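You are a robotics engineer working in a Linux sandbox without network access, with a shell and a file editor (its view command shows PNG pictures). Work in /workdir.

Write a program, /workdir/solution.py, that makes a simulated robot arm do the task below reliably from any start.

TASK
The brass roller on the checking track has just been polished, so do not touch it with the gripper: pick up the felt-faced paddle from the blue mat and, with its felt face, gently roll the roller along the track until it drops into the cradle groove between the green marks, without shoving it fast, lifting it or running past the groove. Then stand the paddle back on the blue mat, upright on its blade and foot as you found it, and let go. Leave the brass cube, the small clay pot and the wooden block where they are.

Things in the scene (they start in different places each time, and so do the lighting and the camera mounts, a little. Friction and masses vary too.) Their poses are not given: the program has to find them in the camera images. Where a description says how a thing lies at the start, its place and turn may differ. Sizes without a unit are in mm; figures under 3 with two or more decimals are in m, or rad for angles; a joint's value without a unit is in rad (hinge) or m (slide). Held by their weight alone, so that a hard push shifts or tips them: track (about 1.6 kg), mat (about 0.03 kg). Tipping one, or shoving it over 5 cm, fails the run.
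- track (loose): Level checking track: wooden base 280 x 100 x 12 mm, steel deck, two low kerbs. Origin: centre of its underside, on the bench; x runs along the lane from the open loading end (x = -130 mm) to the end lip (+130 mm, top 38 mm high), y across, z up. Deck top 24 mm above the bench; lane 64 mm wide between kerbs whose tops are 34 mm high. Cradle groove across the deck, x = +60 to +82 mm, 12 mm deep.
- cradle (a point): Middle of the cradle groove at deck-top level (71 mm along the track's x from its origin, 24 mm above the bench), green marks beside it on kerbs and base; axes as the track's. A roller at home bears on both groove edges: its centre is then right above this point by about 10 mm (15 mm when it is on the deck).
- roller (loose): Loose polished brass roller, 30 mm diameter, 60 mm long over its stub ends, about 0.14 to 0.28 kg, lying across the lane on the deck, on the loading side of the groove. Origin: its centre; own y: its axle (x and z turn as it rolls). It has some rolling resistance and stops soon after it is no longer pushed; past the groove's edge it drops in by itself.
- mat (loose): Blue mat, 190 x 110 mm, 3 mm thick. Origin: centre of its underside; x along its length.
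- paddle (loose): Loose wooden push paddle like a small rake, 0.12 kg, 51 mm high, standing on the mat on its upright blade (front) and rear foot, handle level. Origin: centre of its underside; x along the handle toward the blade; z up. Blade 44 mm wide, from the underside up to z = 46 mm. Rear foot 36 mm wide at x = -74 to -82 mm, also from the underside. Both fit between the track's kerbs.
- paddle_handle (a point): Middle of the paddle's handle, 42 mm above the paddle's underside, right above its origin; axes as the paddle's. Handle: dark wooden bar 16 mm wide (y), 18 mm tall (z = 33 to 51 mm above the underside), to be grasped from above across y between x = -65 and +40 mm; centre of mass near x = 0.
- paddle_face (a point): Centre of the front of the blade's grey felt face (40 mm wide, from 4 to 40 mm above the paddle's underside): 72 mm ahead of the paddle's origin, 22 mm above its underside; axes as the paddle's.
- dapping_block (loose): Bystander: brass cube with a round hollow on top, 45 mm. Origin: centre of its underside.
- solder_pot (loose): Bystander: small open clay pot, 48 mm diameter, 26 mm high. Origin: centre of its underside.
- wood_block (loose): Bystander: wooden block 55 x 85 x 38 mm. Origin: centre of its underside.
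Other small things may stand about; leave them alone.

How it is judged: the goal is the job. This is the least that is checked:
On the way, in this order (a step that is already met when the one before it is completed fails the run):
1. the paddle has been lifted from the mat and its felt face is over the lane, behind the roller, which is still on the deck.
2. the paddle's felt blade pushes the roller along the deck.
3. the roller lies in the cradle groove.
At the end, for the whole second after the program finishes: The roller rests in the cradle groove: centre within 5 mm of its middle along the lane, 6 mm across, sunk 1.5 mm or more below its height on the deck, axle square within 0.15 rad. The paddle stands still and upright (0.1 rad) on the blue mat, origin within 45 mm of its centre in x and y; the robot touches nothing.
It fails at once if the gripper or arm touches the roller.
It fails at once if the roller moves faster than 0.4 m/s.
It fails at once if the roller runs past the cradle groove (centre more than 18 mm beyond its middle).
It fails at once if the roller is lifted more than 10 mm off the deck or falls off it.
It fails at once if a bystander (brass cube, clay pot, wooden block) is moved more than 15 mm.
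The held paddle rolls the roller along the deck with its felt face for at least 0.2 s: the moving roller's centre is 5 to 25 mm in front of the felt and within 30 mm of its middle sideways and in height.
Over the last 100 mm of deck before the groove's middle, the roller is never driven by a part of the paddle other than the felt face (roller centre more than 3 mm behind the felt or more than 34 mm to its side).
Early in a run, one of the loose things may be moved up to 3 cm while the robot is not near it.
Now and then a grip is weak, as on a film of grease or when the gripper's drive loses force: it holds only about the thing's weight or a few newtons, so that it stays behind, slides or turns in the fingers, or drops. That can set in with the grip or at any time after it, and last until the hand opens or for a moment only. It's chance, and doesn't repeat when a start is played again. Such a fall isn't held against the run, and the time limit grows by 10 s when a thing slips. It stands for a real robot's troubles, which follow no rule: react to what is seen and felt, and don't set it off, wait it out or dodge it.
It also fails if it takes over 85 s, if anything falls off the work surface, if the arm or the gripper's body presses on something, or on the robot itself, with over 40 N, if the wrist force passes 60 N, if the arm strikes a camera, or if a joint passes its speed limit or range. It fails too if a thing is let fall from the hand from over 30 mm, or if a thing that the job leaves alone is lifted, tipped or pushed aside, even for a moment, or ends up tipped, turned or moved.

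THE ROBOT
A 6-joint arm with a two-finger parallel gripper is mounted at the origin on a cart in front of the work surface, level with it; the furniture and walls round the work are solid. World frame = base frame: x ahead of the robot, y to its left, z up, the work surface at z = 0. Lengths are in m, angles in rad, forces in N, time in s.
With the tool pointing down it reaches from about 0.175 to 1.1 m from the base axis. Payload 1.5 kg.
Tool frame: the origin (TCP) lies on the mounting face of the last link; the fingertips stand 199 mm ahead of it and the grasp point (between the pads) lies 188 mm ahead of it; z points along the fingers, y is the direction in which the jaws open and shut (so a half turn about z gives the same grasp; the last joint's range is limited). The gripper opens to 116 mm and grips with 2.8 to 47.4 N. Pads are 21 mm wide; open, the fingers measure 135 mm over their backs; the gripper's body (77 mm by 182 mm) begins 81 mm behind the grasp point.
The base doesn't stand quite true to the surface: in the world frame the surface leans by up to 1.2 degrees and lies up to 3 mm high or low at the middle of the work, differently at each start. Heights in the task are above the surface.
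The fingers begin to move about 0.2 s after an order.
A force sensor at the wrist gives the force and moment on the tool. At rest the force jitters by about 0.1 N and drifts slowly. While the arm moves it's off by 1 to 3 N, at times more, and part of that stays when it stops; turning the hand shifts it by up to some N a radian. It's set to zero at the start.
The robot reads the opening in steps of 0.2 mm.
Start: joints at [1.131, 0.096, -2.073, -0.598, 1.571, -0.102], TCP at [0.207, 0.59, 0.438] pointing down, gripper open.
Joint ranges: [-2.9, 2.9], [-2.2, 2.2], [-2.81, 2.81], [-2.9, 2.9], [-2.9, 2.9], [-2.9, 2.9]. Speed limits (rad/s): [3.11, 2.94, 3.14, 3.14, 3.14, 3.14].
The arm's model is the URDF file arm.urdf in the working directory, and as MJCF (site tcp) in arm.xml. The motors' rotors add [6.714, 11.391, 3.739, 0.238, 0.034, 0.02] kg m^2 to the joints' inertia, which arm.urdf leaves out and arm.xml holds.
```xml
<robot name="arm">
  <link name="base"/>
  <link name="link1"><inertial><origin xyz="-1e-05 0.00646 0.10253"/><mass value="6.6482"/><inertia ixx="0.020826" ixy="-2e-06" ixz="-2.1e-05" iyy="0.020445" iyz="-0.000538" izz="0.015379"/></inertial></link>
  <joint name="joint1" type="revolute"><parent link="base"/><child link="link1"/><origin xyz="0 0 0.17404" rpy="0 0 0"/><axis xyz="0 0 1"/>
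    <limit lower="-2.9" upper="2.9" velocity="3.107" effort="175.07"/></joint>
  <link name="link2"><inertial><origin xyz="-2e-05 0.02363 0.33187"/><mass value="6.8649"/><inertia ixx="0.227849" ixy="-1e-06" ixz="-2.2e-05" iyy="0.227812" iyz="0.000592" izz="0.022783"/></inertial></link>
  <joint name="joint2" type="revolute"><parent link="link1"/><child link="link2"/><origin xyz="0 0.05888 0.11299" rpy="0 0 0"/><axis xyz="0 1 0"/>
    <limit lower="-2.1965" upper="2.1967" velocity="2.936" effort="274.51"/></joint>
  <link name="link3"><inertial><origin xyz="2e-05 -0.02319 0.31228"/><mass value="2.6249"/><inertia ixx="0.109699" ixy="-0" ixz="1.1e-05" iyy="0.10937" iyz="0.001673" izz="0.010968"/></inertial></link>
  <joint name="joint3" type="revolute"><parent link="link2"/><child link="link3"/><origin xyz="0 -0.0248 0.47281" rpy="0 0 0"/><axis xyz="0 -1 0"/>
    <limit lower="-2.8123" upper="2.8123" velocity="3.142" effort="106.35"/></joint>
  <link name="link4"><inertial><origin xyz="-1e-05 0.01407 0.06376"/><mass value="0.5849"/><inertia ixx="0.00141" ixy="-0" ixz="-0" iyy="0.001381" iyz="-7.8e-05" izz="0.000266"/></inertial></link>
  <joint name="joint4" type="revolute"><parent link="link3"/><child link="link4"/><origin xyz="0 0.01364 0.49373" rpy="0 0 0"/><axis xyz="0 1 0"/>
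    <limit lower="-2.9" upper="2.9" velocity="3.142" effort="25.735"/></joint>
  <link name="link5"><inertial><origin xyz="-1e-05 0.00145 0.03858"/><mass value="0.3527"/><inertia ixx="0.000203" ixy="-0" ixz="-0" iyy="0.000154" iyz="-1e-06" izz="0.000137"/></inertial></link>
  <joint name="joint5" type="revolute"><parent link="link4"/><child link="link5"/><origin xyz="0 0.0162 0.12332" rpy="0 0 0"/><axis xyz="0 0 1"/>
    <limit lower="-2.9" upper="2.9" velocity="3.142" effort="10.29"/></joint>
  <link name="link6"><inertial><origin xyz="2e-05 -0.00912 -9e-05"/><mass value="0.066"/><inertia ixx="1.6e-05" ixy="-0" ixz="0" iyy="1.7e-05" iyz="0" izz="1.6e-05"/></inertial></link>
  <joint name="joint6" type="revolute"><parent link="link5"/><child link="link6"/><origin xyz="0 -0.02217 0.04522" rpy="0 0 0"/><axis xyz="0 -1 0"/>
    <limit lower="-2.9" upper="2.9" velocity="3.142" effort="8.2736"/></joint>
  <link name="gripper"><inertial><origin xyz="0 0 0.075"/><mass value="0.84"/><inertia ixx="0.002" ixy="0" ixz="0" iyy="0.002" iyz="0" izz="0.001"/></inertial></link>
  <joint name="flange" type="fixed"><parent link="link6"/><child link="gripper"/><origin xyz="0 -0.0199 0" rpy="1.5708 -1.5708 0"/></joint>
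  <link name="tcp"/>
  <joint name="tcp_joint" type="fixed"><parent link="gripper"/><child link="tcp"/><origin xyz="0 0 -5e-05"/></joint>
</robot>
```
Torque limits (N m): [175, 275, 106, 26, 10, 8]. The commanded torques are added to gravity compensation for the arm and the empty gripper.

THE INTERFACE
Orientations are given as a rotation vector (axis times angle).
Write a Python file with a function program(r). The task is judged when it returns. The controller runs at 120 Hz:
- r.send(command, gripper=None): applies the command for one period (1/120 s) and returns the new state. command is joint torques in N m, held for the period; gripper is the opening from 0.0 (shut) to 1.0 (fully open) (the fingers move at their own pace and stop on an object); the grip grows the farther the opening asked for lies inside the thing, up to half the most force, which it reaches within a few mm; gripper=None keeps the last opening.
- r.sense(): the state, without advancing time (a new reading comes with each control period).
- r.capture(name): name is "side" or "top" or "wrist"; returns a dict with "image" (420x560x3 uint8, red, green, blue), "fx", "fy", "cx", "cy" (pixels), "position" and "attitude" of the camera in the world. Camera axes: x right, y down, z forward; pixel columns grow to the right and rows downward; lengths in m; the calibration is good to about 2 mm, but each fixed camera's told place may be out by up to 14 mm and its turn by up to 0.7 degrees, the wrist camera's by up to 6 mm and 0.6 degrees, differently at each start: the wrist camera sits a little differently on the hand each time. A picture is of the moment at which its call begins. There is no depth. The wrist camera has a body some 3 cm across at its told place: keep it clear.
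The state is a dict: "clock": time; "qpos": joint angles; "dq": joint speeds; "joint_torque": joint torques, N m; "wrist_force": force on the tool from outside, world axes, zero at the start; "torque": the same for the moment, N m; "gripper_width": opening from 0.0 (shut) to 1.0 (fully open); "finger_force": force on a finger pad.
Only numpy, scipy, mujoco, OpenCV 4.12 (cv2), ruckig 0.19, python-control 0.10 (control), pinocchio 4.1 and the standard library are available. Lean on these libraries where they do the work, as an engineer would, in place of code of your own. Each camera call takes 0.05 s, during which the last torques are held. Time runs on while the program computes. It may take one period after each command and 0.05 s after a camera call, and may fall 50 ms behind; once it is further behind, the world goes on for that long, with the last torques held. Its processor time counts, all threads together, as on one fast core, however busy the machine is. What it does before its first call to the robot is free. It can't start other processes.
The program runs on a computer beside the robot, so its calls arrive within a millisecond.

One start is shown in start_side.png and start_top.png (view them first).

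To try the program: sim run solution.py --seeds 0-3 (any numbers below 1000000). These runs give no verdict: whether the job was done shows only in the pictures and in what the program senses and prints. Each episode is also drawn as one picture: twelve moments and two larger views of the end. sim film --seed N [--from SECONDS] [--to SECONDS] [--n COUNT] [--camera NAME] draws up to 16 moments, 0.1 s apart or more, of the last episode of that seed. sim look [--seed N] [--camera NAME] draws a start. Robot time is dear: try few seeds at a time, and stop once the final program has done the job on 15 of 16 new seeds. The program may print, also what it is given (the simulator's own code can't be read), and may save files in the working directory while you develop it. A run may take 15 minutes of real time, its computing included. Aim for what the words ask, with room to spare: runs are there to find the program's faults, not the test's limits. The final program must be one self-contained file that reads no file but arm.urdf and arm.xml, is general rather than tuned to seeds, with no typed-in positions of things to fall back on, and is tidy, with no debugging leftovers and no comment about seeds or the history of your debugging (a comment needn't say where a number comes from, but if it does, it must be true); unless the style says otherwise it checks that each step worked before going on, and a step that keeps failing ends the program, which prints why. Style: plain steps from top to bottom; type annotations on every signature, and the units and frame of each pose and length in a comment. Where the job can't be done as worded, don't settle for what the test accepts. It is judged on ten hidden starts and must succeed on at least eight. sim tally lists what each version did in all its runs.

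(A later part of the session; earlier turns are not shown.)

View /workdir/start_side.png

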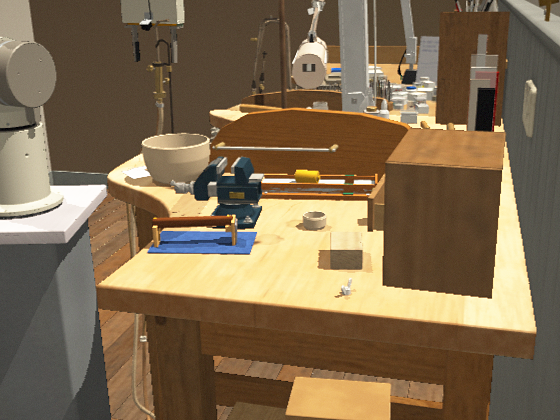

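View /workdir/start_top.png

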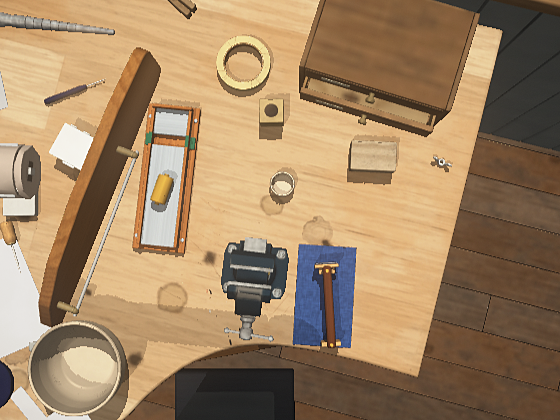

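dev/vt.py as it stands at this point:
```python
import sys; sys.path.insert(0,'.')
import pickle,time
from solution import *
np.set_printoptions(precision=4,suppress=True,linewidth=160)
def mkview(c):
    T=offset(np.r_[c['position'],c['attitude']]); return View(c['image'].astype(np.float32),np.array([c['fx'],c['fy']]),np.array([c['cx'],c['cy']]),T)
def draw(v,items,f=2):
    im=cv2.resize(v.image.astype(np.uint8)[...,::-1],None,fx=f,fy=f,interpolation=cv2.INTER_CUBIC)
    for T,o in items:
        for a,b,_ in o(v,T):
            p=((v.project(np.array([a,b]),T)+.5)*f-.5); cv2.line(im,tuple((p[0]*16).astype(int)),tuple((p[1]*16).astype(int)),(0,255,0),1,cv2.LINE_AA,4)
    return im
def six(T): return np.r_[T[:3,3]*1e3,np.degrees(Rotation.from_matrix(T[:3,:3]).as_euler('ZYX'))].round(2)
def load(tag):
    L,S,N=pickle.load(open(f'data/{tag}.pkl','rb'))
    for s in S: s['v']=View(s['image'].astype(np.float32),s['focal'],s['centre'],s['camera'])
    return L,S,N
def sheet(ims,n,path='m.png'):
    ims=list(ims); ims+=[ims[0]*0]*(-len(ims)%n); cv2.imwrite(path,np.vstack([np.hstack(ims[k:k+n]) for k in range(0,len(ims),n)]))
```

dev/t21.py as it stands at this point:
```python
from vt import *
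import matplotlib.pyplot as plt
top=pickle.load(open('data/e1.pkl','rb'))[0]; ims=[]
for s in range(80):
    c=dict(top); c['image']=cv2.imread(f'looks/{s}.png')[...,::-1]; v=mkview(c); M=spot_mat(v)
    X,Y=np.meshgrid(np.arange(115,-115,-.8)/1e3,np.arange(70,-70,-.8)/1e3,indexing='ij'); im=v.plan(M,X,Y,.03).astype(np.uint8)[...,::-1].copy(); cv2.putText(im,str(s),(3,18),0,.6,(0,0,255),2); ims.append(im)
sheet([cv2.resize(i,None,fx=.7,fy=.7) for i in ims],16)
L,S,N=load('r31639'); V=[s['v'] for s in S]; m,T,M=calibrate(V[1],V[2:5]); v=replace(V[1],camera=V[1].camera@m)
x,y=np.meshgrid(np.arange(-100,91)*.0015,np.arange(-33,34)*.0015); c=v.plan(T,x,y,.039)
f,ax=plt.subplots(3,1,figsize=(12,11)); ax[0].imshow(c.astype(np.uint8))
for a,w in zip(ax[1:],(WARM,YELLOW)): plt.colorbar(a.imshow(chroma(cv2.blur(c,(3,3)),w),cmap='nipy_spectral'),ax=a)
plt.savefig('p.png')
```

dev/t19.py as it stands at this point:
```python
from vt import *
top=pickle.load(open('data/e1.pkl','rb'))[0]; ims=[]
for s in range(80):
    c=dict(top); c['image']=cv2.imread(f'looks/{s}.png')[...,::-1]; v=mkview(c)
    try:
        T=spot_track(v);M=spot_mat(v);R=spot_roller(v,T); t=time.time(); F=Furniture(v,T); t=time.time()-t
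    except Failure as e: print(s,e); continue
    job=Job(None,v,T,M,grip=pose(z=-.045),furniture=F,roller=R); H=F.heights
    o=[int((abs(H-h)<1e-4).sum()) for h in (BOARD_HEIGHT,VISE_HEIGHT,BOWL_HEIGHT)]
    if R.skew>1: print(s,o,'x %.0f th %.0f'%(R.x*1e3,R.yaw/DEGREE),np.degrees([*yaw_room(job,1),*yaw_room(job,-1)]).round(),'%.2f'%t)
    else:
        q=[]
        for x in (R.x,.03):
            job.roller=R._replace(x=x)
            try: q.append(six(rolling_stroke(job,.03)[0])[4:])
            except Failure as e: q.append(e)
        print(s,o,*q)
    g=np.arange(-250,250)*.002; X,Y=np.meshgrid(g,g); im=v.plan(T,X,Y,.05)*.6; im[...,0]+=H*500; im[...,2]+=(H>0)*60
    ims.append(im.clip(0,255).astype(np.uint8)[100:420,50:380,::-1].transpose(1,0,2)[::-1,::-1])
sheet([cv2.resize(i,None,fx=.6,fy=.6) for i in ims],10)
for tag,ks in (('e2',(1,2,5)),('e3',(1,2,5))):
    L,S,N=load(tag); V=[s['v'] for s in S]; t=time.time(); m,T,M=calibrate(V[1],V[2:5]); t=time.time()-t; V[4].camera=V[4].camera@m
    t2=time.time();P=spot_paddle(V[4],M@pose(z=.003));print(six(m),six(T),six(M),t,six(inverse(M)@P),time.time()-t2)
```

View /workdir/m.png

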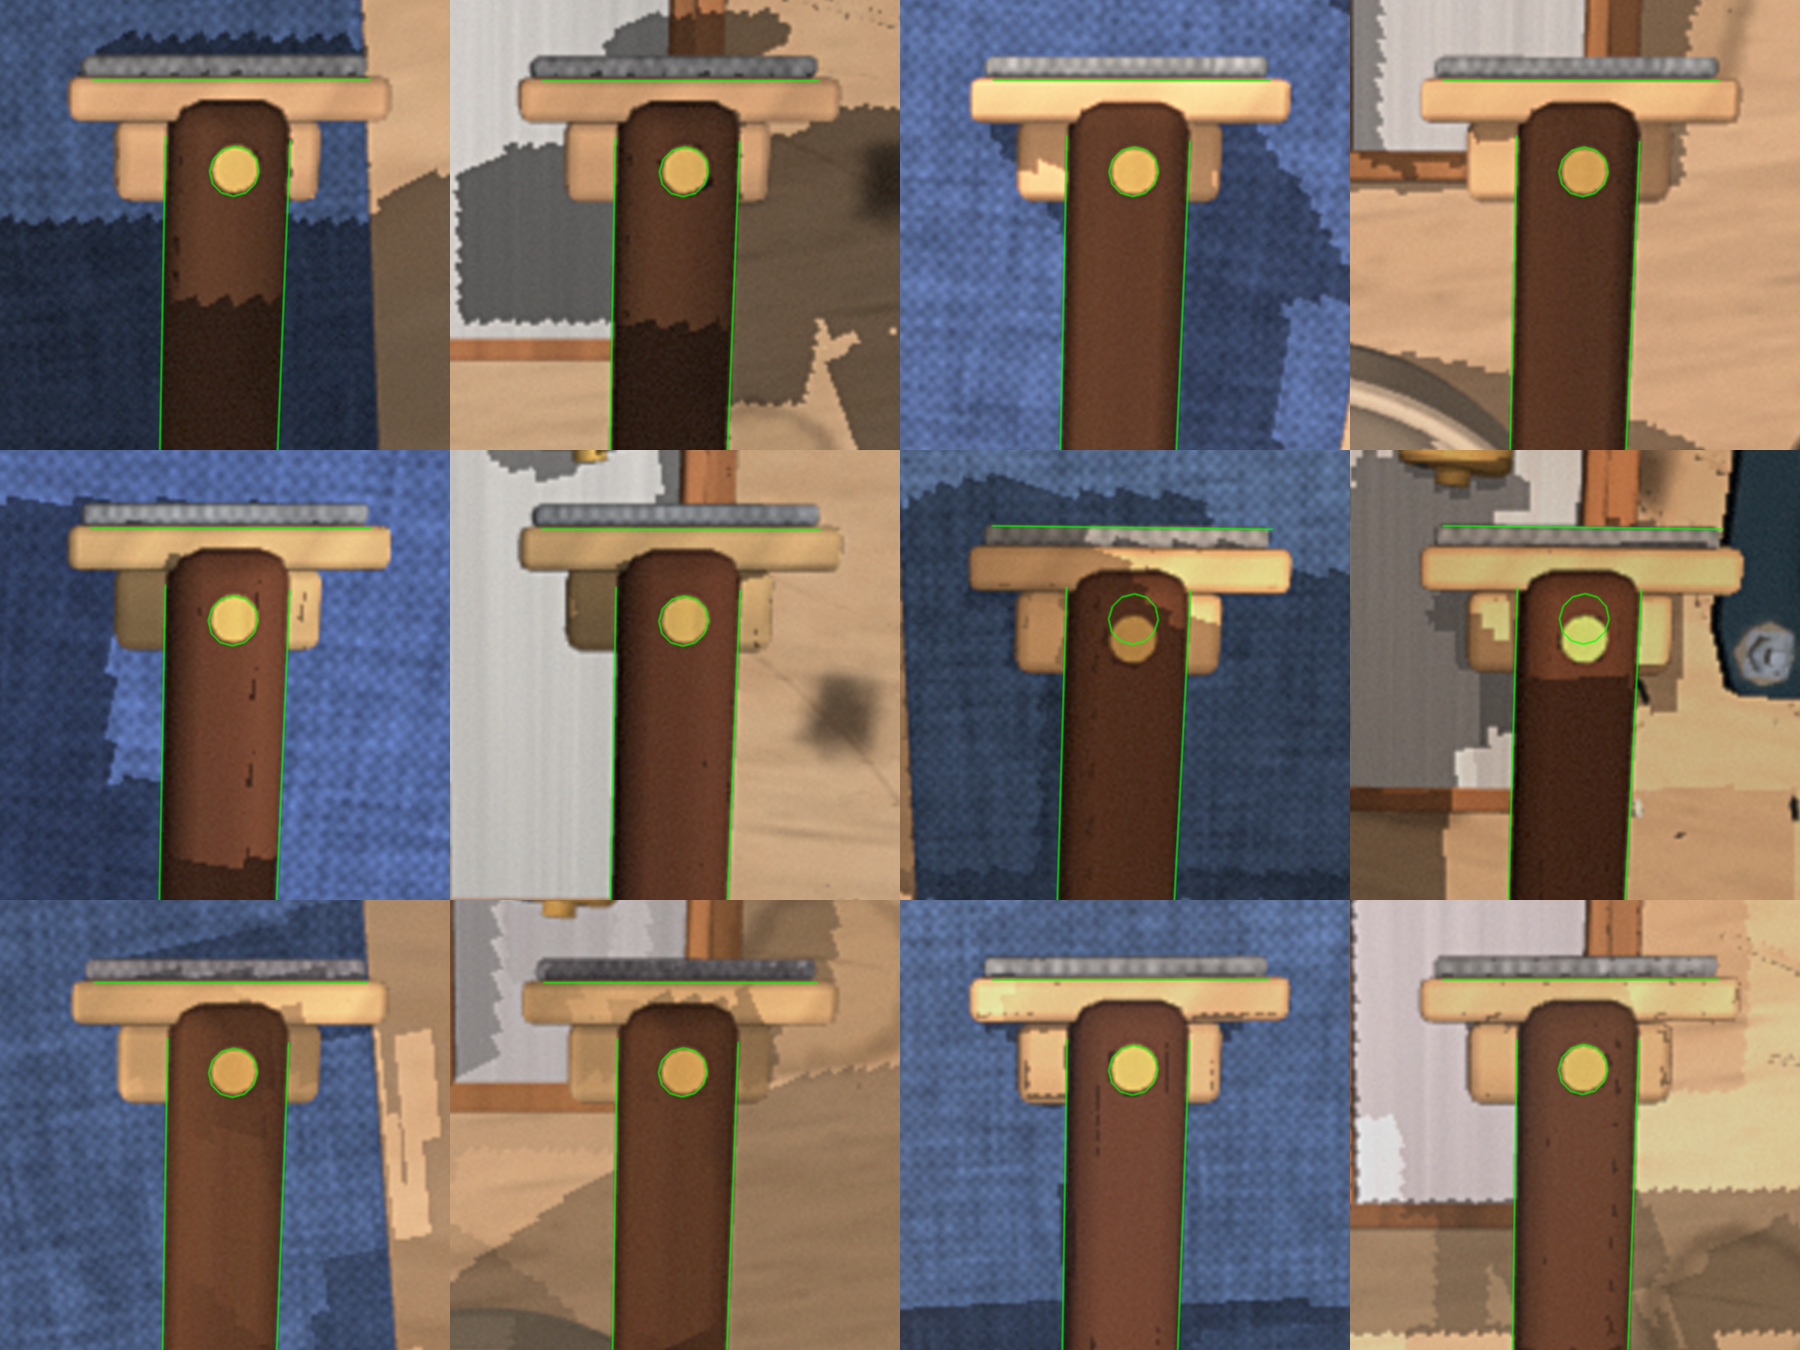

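```bash
cd /workdir && cat > dev/t21.py <<'E'
from vt import *
ims=[]
for tag in 'r12883 r7575 r54879 r37699 r84455 r39650 r31639 r40226'.split():
    L,S,N=load(tag); T=[s for s in S if s['name']=='top']
    if len(T)>1: ims.append(np.dstack([T[0]['image'].mean(2),T[1]['image'].mean(2),T[1]['image'].mean(2)]).astype(np.uint8))
    F=L[:,13:16].copy()
    for i in range(1,len(F)): F[i]=F[i-1]+.3*(L[i,13:16]-F[i-1])
    v=np.r_[0,np.linalg.norm(np.diff(L[:,21:24],axis=0),axis=1)*120]; mv=v>2e-4
    e=np.flatnonzero(np.diff(mv.astype(int))); out=[]
    for a,b in zip(e[::2],e[1::2]):
        if b-a>3: out.append((L[a,0],v[a+1:b].max(),np.linalg.norm(F[a:b]-F[a],axis=1).max()))
    out=np.array(out); sl=out[out[:,1]<.09]; fa=out[out[:,1]>=.09]
    print(tag,'slow',np.sort(sl[:,2])[-5:].round(1),'fast',np.sort(fa[:,2])[-6:].round(1))
sheet(ims,3)
E
python dev/t21.py; python dev/t19.py | grep th
```

```text
r12883 slow [ 1.4  1.5  2.8  4.8 15.4] fast [2.7 2.7 2.9 3.  3.3 3.9]
r7575 slow [ 1.1  1.3  2.   6.  12.5] fast [2.4 2.8 3.  3.1 3.5 3.5]
r54879 slow [ 2.6  3.   3.5 13.7 14.4] fast [2.6 2.9 3.4 3.6 3.8 4.1]
r37699 slow [ 2.6  3.3  5.  12.5 12.9] fast [2.8 2.9 2.9 3.  3.4 4. ]
r84455 slow [ 4.8  5.2 11.1 40.1 40.6] fast [ 2.9  3.2  3.3  3.6 32.1 34.8]
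r39650 slow [1.  1.3 2.2 2.3 5.8] fast [2.8 2.8 2.8 3.  3.8 4.4]
r31639 slow [1.8 2.2] fast [3.1 3.1 3.2 3.9 4.1 4.2]
r40226 slow [ 2.6  4.6  4.8  7.5 12.7] fast [2.6 2.6 3.2 3.2 3.6 4.1]
3 [11482, 4032, 6061] x -34 th 11 [-10.  30.  inf -inf] 0.14
5 [12123, 3948, 6195] x -41 th 10 [-10.  32. -10.   0.] 0.12
6 [12231, 3955, 6341] x -11 th 2 [-10.  32. -10.   6.] 0.11
9 [11962, 3980, 6311] x 9 th 10 [-10.  22. -10.  16.] 0.14
10 [11424, 3967, 6211] x -71 th 2 [-10.  36. -10.   2.] 0.14
14 [11495, 4110, 6298] x 7 th 8 [-10.  22. -10.   4.] 0.15
15 [12209, 4023, 6300] x -34 th 13 [-10.  42.  inf -inf] 0.17
16 [12163, 3980, 6205] x -59 th 9 [-10.  34. -10.  -2.] 0.13
30 [11421, 3972, 6374] x 24 th 3 [-10.  26. -10.  -8.] 0.15
31 [11574, 4009, 6364] x 4 th 5 [-10.  26. -10. -10.] 0.12
35 [10745, 4002, 6347] x -89 th 11 [-10.  16. -10.   6.] 0.12
43 [12242, 4007, 6193] x -18 th -8 [-10.   8. -10.  30.] 0.12
45 [11591, 4056, 6225] x -34 th 14 [-10.  16. -10.   8.] 0.18
46 [12482, 4074, 6386] x -42 th 2 [-10.  38.  inf -inf] 0.15
47 [12223, 4084, 6242] x -32 th 1 [-10.  44.  inf -inf] 0.15
48 [11121, 3979, 6256] x -40 th -4 [-10.  24. -10.  -4.] 0.16
51 [12806, 4063, 6279] x -1 th 0 [ -2.  44.  inf -inf] 0.14
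52 [11531, 4046, 6462] x -56 th -5 [ 12.  44.  inf -inf] 0.15
54 [11313, 3952, 6258] x -47 th 8 [-10.  26. -10.  -4.] 0.13
57 [11774, 4050, 6307] x -48 th -4 [-10.  44.  inf -inf] 0.15
59 [11396, 4008, 6321] x -68 th 14 [-10.  36. -10.  -2.] 0.13
60 [11728, 4044, 6316] x -11 th -1 [-10.   0. -10.  28.] 0.15
64 [12121, 4015, 6278] x -43 th -5 [-10.  38.  inf -inf] 0.13
65 [11561, 4026, 6198] x 20 th 5 [-10.  16. -10.  10.] 0.15
68 [11104, 3998, 6394] x -8 th -0 [-10.  32.  inf -inf] 0.16
73 [11071, 4026, 6257] x -52 th 1 [-10.  18. -10.   6.] 0.14
77 [11303, 3963, 6258] x -42 th -10 [-10.  22. -10.   8.] 0.14
```

View /workdir/m.png

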